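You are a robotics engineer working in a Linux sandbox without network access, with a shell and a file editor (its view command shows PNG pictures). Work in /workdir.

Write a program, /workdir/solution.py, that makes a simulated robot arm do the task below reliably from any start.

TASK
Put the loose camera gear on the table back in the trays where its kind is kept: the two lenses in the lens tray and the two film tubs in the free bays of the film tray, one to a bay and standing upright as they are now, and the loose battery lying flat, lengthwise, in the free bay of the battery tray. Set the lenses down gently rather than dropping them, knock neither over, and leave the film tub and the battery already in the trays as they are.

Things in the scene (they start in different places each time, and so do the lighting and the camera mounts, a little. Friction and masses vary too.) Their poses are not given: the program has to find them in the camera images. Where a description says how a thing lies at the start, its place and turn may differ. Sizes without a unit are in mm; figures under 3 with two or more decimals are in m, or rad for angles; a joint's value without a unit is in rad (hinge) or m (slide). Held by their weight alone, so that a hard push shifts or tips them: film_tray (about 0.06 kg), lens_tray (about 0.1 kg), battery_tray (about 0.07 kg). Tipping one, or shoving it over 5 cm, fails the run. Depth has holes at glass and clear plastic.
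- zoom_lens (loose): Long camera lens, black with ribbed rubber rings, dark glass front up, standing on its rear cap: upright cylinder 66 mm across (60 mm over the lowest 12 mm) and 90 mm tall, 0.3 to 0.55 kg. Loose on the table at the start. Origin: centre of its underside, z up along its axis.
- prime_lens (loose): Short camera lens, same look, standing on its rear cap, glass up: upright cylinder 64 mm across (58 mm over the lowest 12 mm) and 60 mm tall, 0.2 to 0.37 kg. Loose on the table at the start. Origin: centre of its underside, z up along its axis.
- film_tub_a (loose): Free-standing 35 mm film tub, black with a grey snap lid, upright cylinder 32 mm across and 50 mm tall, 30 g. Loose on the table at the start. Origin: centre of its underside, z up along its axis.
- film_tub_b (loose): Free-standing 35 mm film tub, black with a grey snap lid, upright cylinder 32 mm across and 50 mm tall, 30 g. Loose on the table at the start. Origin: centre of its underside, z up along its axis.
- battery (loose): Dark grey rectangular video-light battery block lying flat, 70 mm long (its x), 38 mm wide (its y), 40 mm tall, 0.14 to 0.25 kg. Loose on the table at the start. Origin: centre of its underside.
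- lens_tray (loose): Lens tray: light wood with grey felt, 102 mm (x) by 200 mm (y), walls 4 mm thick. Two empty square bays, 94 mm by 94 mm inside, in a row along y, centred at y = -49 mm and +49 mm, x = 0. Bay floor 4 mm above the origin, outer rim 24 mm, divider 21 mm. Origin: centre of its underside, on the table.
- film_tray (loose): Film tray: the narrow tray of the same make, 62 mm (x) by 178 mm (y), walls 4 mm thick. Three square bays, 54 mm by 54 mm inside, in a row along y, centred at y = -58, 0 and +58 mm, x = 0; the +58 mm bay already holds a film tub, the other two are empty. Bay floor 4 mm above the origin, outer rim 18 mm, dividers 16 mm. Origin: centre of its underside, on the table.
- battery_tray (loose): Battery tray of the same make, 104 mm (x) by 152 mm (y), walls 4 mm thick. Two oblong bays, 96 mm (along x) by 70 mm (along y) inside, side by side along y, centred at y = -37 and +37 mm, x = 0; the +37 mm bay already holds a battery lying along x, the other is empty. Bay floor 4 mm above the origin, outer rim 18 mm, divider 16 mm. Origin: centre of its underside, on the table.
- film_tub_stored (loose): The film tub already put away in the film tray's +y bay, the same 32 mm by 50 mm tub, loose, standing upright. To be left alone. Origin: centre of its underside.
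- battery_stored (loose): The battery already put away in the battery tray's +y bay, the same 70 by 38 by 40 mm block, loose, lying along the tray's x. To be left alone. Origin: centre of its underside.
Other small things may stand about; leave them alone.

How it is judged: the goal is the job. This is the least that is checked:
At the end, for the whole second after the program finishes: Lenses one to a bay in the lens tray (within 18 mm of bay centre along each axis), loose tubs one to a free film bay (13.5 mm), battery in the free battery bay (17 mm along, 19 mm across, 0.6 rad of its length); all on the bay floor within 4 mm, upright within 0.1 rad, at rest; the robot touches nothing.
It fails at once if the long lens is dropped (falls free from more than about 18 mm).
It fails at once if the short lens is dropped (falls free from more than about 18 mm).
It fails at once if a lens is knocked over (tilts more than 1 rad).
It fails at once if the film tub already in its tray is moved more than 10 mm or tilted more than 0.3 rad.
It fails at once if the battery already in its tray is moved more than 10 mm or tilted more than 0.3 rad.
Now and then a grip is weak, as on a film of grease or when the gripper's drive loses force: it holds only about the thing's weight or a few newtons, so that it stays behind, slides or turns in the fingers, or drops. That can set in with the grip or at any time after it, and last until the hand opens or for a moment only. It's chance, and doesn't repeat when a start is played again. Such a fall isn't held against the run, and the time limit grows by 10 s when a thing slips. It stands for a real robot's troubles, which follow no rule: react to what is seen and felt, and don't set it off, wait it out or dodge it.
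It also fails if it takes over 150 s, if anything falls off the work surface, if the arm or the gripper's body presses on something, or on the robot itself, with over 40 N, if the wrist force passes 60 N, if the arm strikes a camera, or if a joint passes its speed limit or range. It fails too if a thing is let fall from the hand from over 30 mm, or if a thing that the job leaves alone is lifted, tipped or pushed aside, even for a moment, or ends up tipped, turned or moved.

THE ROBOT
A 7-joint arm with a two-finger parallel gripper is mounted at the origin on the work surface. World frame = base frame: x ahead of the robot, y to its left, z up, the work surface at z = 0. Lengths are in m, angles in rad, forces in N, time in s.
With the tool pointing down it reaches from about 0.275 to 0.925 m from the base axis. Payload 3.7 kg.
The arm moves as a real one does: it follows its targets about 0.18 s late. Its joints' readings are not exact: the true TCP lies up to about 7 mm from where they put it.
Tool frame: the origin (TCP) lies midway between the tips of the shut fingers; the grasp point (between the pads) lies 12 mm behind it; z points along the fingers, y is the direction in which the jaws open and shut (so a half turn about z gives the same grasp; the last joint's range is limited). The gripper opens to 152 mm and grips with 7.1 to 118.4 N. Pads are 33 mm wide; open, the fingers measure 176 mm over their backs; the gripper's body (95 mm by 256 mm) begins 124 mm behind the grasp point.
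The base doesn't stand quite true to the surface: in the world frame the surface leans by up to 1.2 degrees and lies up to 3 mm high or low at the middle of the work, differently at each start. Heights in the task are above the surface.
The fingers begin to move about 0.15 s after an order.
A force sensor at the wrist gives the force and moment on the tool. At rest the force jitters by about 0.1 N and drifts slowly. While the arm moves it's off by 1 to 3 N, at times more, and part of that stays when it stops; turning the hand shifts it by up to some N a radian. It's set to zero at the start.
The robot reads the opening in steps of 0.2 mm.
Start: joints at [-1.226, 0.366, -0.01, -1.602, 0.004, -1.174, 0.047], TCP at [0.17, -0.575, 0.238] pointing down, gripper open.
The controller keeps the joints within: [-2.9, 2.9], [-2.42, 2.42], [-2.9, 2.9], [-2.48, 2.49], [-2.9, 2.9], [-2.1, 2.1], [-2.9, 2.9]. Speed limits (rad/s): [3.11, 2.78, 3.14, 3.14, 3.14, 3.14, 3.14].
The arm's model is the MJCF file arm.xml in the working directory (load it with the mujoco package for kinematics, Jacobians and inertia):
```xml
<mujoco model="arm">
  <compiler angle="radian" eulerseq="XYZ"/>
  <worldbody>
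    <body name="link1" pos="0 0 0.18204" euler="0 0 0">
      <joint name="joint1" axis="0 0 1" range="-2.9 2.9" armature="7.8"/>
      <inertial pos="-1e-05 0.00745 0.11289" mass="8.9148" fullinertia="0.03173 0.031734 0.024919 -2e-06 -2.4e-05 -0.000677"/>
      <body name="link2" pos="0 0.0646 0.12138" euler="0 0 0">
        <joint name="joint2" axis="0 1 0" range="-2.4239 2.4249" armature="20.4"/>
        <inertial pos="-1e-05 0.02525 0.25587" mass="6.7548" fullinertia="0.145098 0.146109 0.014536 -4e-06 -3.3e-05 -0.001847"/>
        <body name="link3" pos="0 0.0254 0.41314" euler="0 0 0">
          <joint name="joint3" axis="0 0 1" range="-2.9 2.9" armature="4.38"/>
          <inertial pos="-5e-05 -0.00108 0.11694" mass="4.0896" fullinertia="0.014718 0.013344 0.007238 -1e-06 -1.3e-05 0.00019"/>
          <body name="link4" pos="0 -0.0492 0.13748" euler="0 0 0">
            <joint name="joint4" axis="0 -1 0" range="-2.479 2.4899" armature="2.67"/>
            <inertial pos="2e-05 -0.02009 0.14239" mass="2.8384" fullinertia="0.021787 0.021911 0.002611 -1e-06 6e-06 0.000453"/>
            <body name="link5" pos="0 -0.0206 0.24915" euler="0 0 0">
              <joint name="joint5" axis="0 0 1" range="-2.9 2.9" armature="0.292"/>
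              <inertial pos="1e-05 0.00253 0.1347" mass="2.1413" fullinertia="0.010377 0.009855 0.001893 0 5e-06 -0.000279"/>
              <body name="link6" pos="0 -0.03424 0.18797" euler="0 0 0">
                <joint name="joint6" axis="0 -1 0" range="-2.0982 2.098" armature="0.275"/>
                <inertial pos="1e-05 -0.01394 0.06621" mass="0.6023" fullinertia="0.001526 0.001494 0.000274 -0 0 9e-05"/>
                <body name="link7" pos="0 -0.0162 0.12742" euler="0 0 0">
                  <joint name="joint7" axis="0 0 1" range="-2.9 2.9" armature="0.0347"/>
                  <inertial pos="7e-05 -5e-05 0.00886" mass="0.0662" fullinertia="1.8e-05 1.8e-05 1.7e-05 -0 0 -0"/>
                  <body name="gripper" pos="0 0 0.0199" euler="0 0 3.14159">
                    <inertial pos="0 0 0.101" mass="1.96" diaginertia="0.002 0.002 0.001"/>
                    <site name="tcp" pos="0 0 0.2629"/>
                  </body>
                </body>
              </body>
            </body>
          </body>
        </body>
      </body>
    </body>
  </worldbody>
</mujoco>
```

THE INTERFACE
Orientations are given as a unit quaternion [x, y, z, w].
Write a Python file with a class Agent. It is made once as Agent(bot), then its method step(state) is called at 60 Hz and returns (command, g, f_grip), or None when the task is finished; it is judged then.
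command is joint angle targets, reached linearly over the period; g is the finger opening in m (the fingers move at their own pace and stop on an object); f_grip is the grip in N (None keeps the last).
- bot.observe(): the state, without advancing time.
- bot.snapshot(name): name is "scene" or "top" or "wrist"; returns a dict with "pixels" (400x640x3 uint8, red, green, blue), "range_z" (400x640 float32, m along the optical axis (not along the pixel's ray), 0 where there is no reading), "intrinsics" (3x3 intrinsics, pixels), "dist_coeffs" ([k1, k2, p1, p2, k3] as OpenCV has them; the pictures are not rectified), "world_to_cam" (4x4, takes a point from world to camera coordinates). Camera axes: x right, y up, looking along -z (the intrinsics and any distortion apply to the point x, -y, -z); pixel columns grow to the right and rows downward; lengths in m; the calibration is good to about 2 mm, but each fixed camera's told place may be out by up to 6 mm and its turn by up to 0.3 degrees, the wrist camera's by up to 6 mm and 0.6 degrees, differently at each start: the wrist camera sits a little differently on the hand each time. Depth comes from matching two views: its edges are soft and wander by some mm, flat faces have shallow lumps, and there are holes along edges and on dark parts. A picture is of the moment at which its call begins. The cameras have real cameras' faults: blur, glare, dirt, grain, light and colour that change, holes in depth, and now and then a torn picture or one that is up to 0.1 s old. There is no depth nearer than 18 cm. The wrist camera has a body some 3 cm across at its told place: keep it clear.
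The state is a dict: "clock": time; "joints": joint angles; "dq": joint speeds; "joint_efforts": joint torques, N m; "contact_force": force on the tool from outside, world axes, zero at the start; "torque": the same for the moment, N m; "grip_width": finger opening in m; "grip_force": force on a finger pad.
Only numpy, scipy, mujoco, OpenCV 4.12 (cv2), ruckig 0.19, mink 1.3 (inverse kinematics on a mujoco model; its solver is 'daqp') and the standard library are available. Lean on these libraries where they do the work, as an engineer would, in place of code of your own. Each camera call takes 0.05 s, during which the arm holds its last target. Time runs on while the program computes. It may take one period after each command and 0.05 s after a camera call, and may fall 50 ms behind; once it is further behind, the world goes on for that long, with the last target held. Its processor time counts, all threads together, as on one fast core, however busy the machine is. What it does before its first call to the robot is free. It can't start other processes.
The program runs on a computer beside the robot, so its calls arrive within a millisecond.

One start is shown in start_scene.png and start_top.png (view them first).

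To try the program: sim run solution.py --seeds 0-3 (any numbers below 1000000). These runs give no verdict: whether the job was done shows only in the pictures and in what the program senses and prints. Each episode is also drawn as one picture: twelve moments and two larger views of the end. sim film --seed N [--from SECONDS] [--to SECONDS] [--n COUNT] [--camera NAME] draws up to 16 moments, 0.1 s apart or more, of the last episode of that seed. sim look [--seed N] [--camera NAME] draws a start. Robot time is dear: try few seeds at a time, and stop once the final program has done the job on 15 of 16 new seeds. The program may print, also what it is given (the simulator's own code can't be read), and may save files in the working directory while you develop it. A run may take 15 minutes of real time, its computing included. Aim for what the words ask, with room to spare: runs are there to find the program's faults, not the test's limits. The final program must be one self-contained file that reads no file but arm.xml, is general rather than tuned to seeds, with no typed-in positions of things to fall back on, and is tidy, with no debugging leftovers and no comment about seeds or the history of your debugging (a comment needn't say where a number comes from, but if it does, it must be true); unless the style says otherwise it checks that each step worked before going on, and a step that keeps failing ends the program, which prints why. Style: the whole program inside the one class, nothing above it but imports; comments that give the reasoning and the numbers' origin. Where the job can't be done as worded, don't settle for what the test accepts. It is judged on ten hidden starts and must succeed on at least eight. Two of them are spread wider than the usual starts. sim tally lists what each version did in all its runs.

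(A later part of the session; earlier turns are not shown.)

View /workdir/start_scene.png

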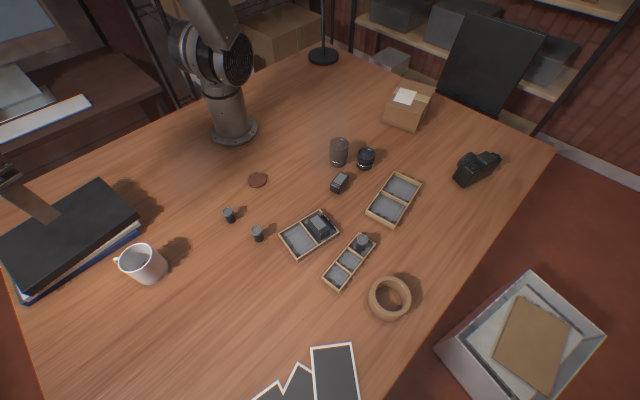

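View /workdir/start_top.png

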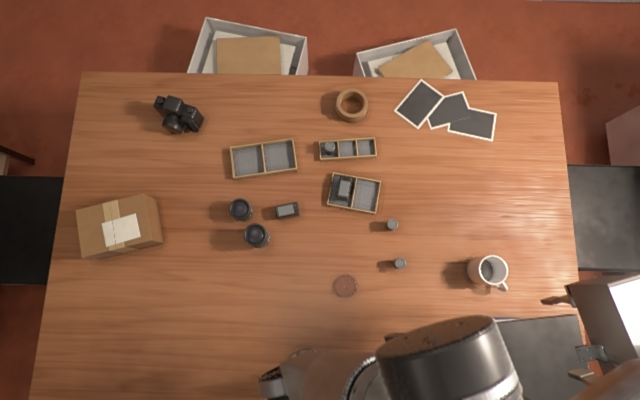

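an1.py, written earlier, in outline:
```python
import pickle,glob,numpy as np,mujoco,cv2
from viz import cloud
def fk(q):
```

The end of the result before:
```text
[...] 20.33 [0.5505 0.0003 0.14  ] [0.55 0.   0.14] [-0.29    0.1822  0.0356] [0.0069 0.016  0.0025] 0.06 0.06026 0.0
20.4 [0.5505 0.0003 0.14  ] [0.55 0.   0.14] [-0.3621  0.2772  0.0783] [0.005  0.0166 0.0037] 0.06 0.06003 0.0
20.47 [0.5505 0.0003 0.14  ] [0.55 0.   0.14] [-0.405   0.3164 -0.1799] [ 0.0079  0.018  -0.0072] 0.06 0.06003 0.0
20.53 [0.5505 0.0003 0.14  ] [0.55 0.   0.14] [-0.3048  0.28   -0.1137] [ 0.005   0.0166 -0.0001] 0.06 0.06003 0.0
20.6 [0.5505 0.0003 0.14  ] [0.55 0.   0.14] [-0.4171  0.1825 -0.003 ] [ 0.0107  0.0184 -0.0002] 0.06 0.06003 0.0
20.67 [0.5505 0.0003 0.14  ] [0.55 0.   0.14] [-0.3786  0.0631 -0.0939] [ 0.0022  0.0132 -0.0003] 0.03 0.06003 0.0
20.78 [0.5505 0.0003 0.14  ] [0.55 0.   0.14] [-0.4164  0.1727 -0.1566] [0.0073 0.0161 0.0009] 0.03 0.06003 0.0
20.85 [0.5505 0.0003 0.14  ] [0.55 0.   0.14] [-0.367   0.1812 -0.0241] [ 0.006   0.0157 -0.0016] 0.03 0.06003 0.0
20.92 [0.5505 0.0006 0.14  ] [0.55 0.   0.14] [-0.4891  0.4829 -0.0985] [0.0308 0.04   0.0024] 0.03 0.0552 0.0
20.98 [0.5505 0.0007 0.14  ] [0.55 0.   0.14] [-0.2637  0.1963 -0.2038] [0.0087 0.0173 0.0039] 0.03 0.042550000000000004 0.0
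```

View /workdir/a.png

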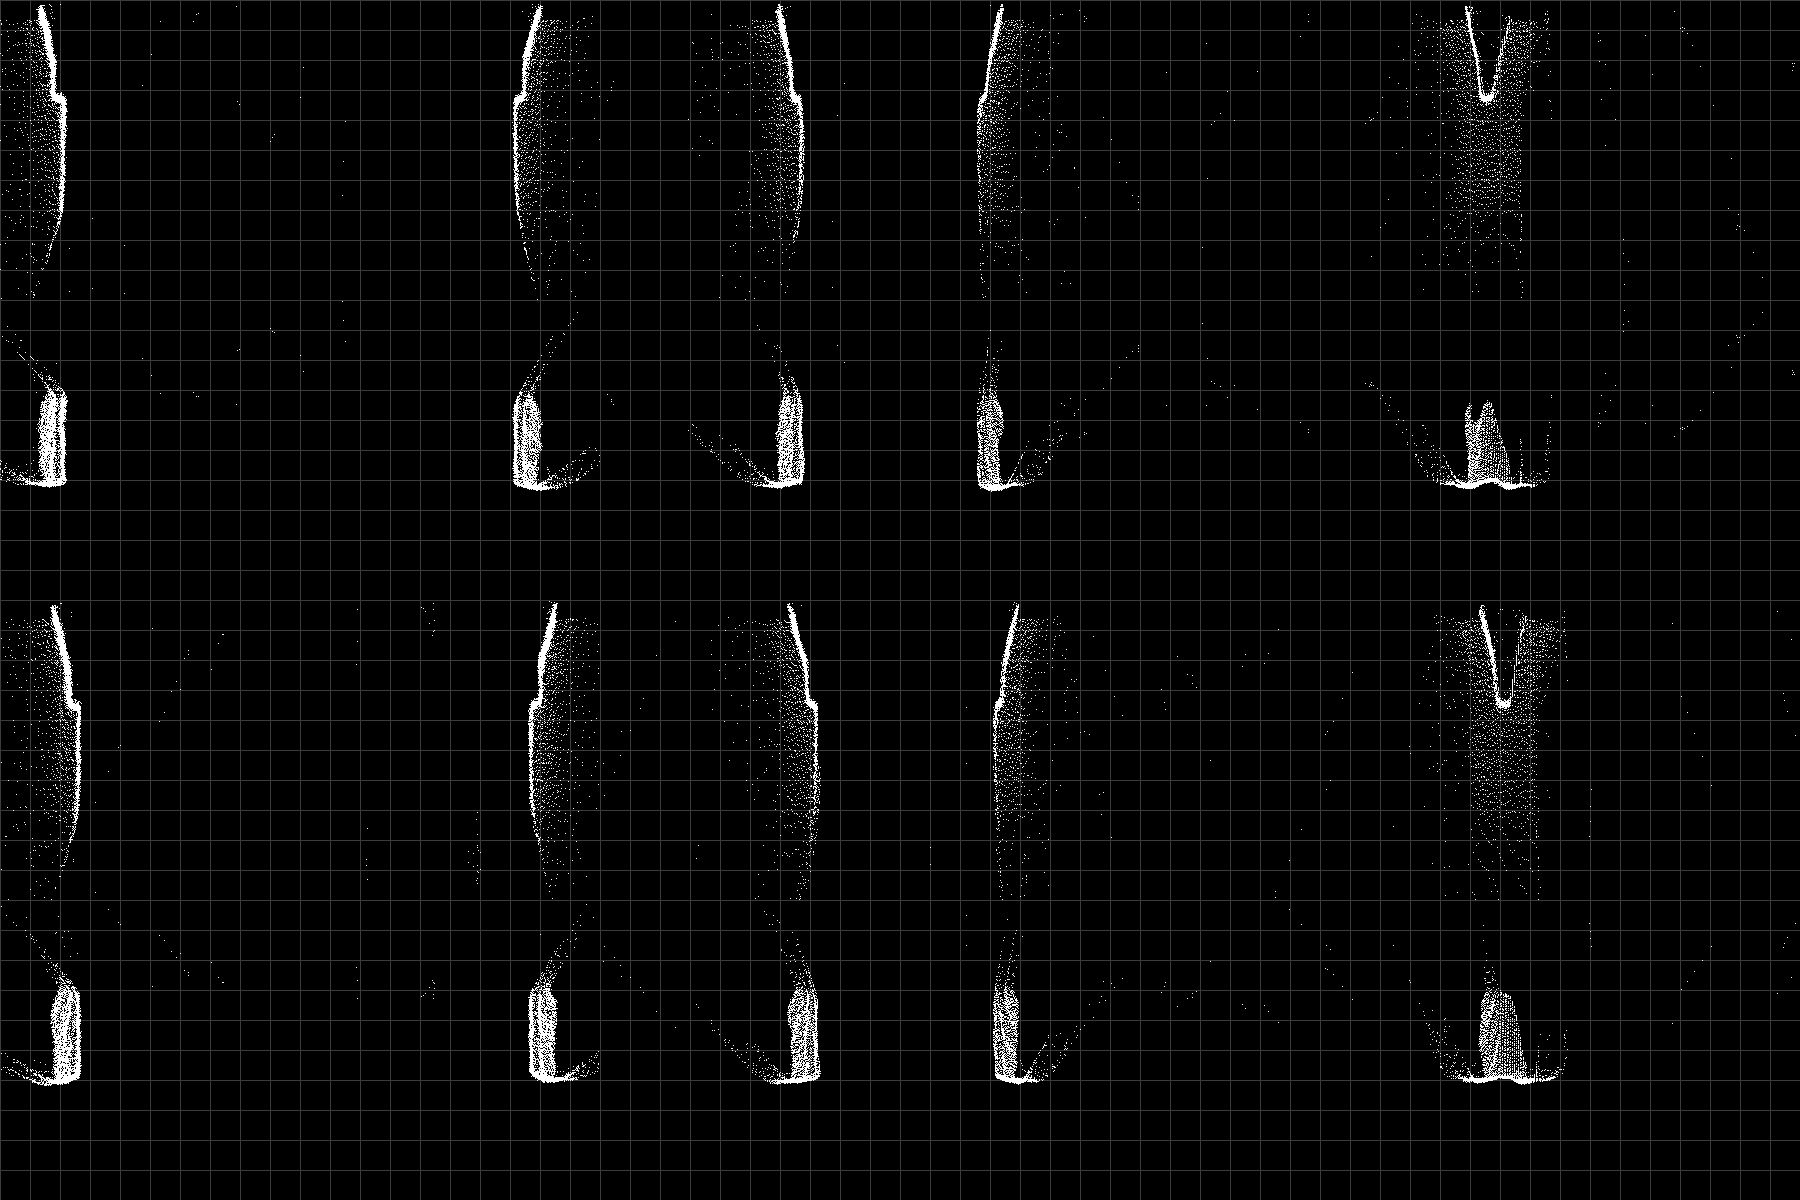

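```bash
cd /workdir; cat > an2.py <<'E'
from an1 import *
ims=[]
for f in sorted(glob.glob('data/s*.pkl')):
    rec,log=pickle.load(open(f,'rb'))
    for i in (6,9,12,15,18,22):
        d=rec[i];P,ok=cloud(d);T=fk(d['st']['joints']);Q=(P[ok]-T[:3,3])@T[:3,:3];Q=Q[(Q[:,2]<.02)&(abs(Q[:,0])<.04)]
        g=d['st']['grip_width']/2;out=[]
        for sg in (-1,1):
            F=Q[Q[:,1]*sg>.05]*[1,sg,1];mid=F[(F[:,2]>-.038)&(F[:,2]<-.018)]
            y=np.median(mid[(mid[:,0]>-.009)&(mid[:,0]<.004),1])
            x=np.median(mid[(mid[:,1]>y+.002)&(mid[:,1]<y+.008),0])
            l=F[(F[:,1]>y+.001)&(F[:,1]<y+.003)&(F[:,0]<x-.006)&(F[:,0]>x-.026)&(F[:,2]<-.03)]
            out+=[x,sg*(y-g),np.median(l[:,2]),len(l)/1e3]
        print(np.array(out)*1e3)
    im=np.zeros((700,700,3),'u1')
    for k in range(0,700,70): im[k]=60;im[:,k]=60
    F=Q[Q[:,1]<0];u=(F[:,0]*7000+350).astype(int);v=(F[:,2]*7000+560).astype(int);k=(u>=0)&(u<700)&(v>=0)&(v<700)
    im[v[k],u[k]]=cv2.applyColorMap(np.clip((-F[k,1]-.07)/.025*255,0,255).astype('u1'),cv2.COLORMAP_TURBO)[:,0];ims.append(im)
    # blob centroids
    for i in range(6,24,2):
        d=rec[i];P,ok=cloud(d);c,_=plane(P[ok]);h=P[...,2]-(c[0]*(P[...,0]-.55)+c[1]*P[...,1]+c[2])
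        for lo,hi in ((.034,.048),(.045,.058),(.08,.1)):
            n,lab,stt,_=cv2.connectedComponentsWithStats(cv2.morphologyEx((ok&(h>lo)&(h<hi)).astype('u1'),cv2.MORPH_OPEN,np.ones((3,3))))
            for j in range(1,n):
                if stt[j,4]>400:
                    p=P[lab==j];r=cv2.minAreaRect(p[:,:2].astype('f4')*1e3);print('  ',i,d['x'],np.round(r[0],1),np.round(r[1],1),round(np.median(h[lab==j])*1e3,1))
cv2.imwrite('a.png',np.hstack(ims))
E
python an2.py
```

View /workdir/a.png

```text
[ 11.695   -2.9639 -47.3051 212.      12.1256  -4.0863 -49.9622 320.    ]
[ 11.8205  -3.1381 -48.3328 344.      11.876   -4.1937 -49.2133 294.    ]
[ 11.2241  -2.9344 -47.9023 301.      11.5418  -4.4247 -47.7069 247.    ]
[ 11.889   -3.1946 -47.9559 249.      11.8101  -4.1344 -49.0552 282.    ]
[ 11.9967  -3.2816 -51.8256 367.      11.9023  -3.8221 -51.164  359.    ]
[ 11.2078  -2.9723 -47.9418 250.      11.955   -4.1145 -50.9185 362.    ]
   6 [ 0.52 -0.25  0.28 -0.  ] [ 568.6 -140.1] [69.3 41.6] 43.9
   6 [ 0.52 -0.25  0.28 -0.  ] [438.1  61. ] [44.6 44.4] 40.1
   6 [ 0.52 -0.25  0.28 -0.  ] [ 446.  -139.3] [29.  29.3] 47.5
   6 [ 0.52 -0.25  0.28 -0.  ] [ 430.1 -348.7] [64.2 43.8] 87.4
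   8 [0.52 0.   0.28 0.  ] [ 569.9 -139.6] [69.1 38.8] 43.8
   8 [0.52 0.   0.28 0.  ] [427.3  59. ] [67.4 37.3] 40.0
   8 [0.52 0.   0.28 0.  ] [683. 146.] [30.7 27.4] 51.7
   8 [0.52 0.   0.28 0.  ] [ 431.4 -359.4] [68.7 63.7] 87.2
   10 [0.52 0.25 0.28 0.  ] [ 571.1 -141.7] [70.2 45.8] 43.5
   10 [0.52 0.25 0.28 0.  ] [683.5 144.2] [27.8 28.9] 51.6
   10 [0.52 0.25 0.28 0.  ] [441.3 185.8] [49.  47.6] 56.1
   10 [0.52 0.25 0.28 0.  ] [456.2 573.9] [ 95.8 148.6] 90.1
   12 [0.55 0.2  0.13 0.  ] [684.5 142.9] [28.5 30. ] 52.1
   14 [0.55 0.   0.13 0.  ] [ 568.7 -140.6] [71.3 41.1] 44.0
   14 [0.55 0.   0.13 0.  ] [453.2  58.8] [20.3 38.2] 39.5
   14 [0.55 0.   0.13 0.  ] [682.3 145.4] [34.2 28.7] 51.7
   16 [ 0.55 -0.2   0.13 -0.  ] [ 567.7 -139.1] [69.9 40.2] 44.0
   18 [ 0.55 -0.    0.14 -1.5 ] [ 577.7 -138.8] [69.2 40.3] 44.0
   18 [ 0.55 -0.    0.14 -1.5 ] [777.1 -78.5] [43.5 97.1] 42.8
   18 [ 0.55 -0.    0.14 -1.5 ] [454.4  59.9] [32.3 39.5] 40.1
   18 [ 0.55 -0.    0.14 -1.5 ] [ 453.7 -139.1] [30.4 29.8] 48.1
   18 [ 0.55 -0.    0.14 -1.5 ] [789.1 -71. ] [95.2 64.6] 47.6
   20 [ 0.55 -0.    0.14 -0.  ] [ 568.5 -140.8] [70.9 40.7] 43.9
   20 [ 0.55 -0.    0.14 -0.  ] [450.9  59.6] [23.5 38.4] 39.6
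   20 [ 0.55 -0.    0.14 -0.  ] [682.2 144.4] [34.7 29.1] 51.7
   22 [0.55 0.   0.14 1.5 ] [428.5  49.2] [71.  36.2] 40.2
   22 [0.55 0.   0.14 1.5 ] [772.5 -53.2] [83.9 22.6] 42.5
   22 [0.55 0.   0.14 1.5 ] [831.5 -72.6] [39.1 81.7] 43.4
   22 [0.55 0.   0.14 1.5 ] [439.2 162.7] [20.9 48.7] 56.0
   22 [0.55 0.   0.14 1.5 ] [684.6 136.4] [34.2 28.1] 52.0
   22 [0.55 0.   0.14 1.5 ] [797.5 -67.6] [ 67.8 103. ] 47.5
[ 10.6896   2.4604 -45.4104 211.       9.5242   1.128  -47.9238 325.    ]
[ 10.2423   2.2863 -45.6862 243.       9.0894   0.973  -46.0162 263.    ]
[ 10.2833   2.6817 -45.0936 207.       9.4896   0.966  -46.0422 224.    ]
[  9.8556   2.5272 -44.8795 195.       9.9866   1.0649 -46.5346 259.    ]
[ 10.3156   2.4076 -45.3874 190.       9.8884   1.3807 -50.7752 377.    ]
[ 10.1094   2.1567 -45.9099 260.       9.332    0.9915 -47.3134 290.    ]
   6 [ 0.52 -0.25  0.28 -0.  ] [ 594.1 -262. ] [26.9 25.2] 51.5
   6 [ 0.52 -0.25  0.28 -0.  ] [ 425. -205.] [49.8 50.8] 56.1
   6 [ 0.52 -0.25  0.28 -0.  ] [541.9   6.4] [61.2 69.4] 86.7
   8 [0.52 0.   0.28 0.  ] [599.1 238. ] [43.5 67.6] 43.6
   8 [0.52 0.   0.28 0.  ] [ 593.3 -264.6] [31.2 26.1] 51.3
   8 [0.52 0.   0.28 0.  ] [541.6   4.3] [59.9 63.8] 86.8
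   10 [0.52 0.25 0.28 0.  ] [597.8 236.8] [37.1 71.1] 43.7
   10 [0.52 0.25 0.28 0.  ] [391.2 211.3] [68.9 35.4] 40.0
   10 [0.52 0.25 0.28 0.  ] [705.7 369.7] [29.8 20.1] 84.1
   10 [0.52 0.25 0.28 0.  ] [540.5   3. ] [65.9 63.8] 86.8
   10 [0.52 0.25 0.28 0.  ] [458.1 527.1] [133.2 200.3] 90.4
   12 [0.55 0.2  0.13 0.  ] [596.8 236.6] [39.7 69.7] 43.9
   12 [0.55 0.2  0.13 0.  ] [549.9  27.5] [19.7 57.9] 41.5
   12 [0.55 0.2  0.13 0.  ] [512.5 443.4] [68.7 33.8] 41.1
   12 [0.55 0.2  0.13 0.  ] [551.8  26.1] [19.3 57.2] 51.6
   12 [0.55 0.2  0.13 0.  ] [509.3 439.4] [64.1 29.1] 51.6
   12 [0.55 0.2  0.13 0.  ] [456.7 326.3] [20.3 37.2] 48.2
   12 [0.55 0.2  0.13 0.  ] [700.2 367.8] [ 9.3 25.3] 84.3
   12 [0.55 0.2  0.13 0.  ] [539.5   2.3] [70.1 64.1] 86.7
   12 [0.55 0.2  0.13 0.  ] [508.1 437.7] [41.3 18.1] 88.1
   14 [0.55 0.   0.13 0.  ] [596.9 238.4] [43.6 70.5] 43.6
   14 [0.55 0.   0.13 0.  ] [ 591.4 -263.5] [34.9 29.5] 51.5
   14 [0.55 0.   0.13 0.  ] [539.9   5.4] [64.2 65.7] 86.8
   16 [ 0.55 -0.2   0.13 -0.  ] [551.2 -16.2] [56.3 20.2] 41.3
   16 [ 0.55 -0.2   0.13 -0.  ] [ 591.3 -261.8] [30.6 28.4] 51.6
   16 [ 0.55 -0.2   0.13 -0.  ] [548.9 -16.3] [58.6 20.9] 51.7
   16 [ 0.55 -0.2   0.13 -0.  ] [542.8   7.5] [64.2 70.3] 86.7
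   18 [ 0.55 -0.    0.14 -1.5 ] [ 791.7 -105.2] [47.9 99.9] 44.6
   18 [ 0.55 -0.    0.14 -1.5 ] [793.1 -98.2] [95.5 47.7] 47.3
   18 [ 0.55 -0.    0.14 -1.5 ] [545.6  14.2] [64.4 65.3] 87.1
   20 [ 0.55 -0.    0.14 -0.  ] [597.2 238.6] [43.8 71.8] 43.7
   20 [ 0.55 -0.    0.14 -0.  ] [ 591.5 -263.5] [35.6 29.7] 51.5
   20 [ 0.55 -0.    0.14 -0.  ] [540.3   5.6] [63.7 64.7] 86.9
   22 [0.55 0.   0.14 1.5 ] [818.5 -86.8] [49.4 91.5] 43.6
   22 [0.55 0.   0.14 1.5 ] [820.  -84.1] [42.1 89. ] 47.2
   22 [0.55 0.   0.14 1.5 ] [547.9  -0.6] [65.8 64.2] 87.2
```

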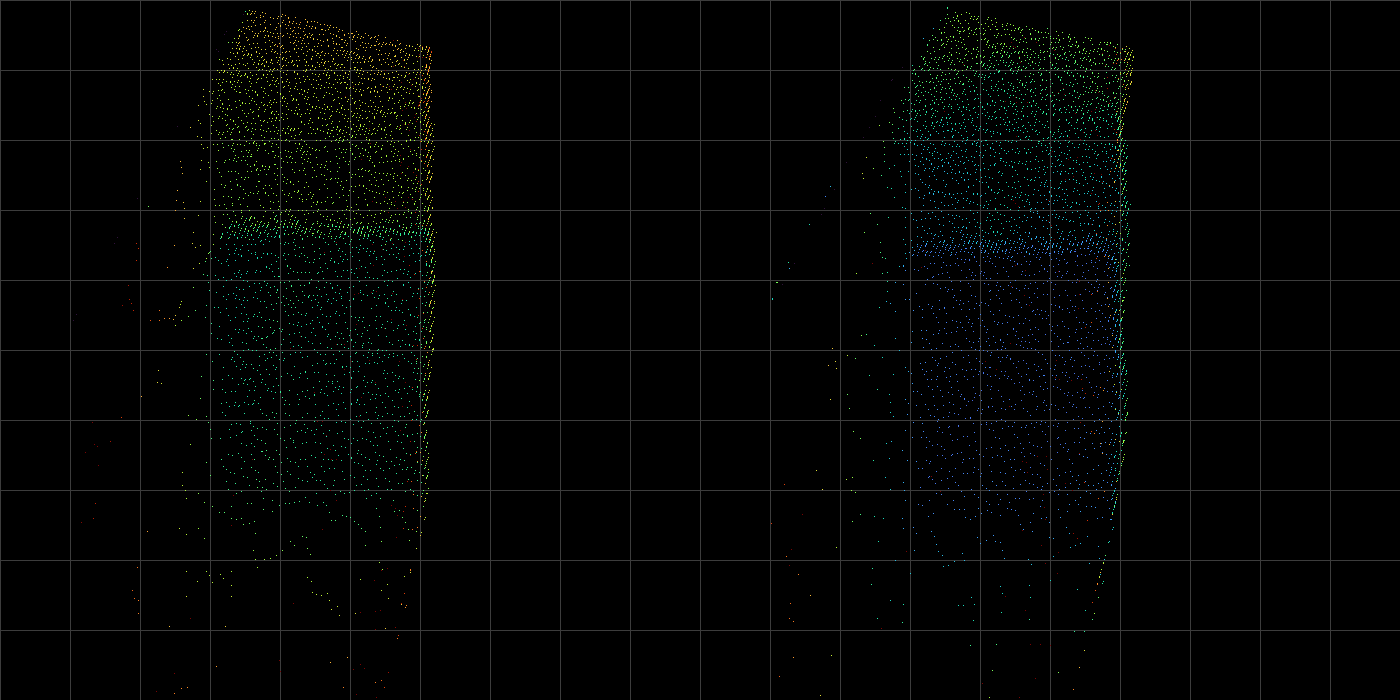

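```bash
cd /workdir; cat > probe2.py <<'E'
import numpy as np, pickle, time
class Agent:
    def __init__(s,bot):
        d={'st':bot.observe(),'top':[bot.snapshot('top') for _ in range(5)],'wrist':[bot.snapshot('wrist') for _ in range(5)]}
        pickle.dump(d,open(f'data/t{time.time_ns()}.pkl','wb'))
    def step(s,st): return None
E
time sim run probe2.py --seeds 0-19 | grep -c ran; python - <<'E'
import glob,pickle,cv2,numpy as np
F=sorted(glob.glob('/workdir/data/t*.pkl'))
I=[pickle.load(open(f,'rb'))['top'][0]['pixels'][50:330,60:560,::-1] for f in F]
cv2.imwrite('/workdir/a.png',np.vstack([np.hstack(I[i:i+4]) for i in range(0,20,4)]))
E
```

View /workdir/a.png

```text
20

real	1m58.525s
user	0m0.080s
sys	0m0.008s
```

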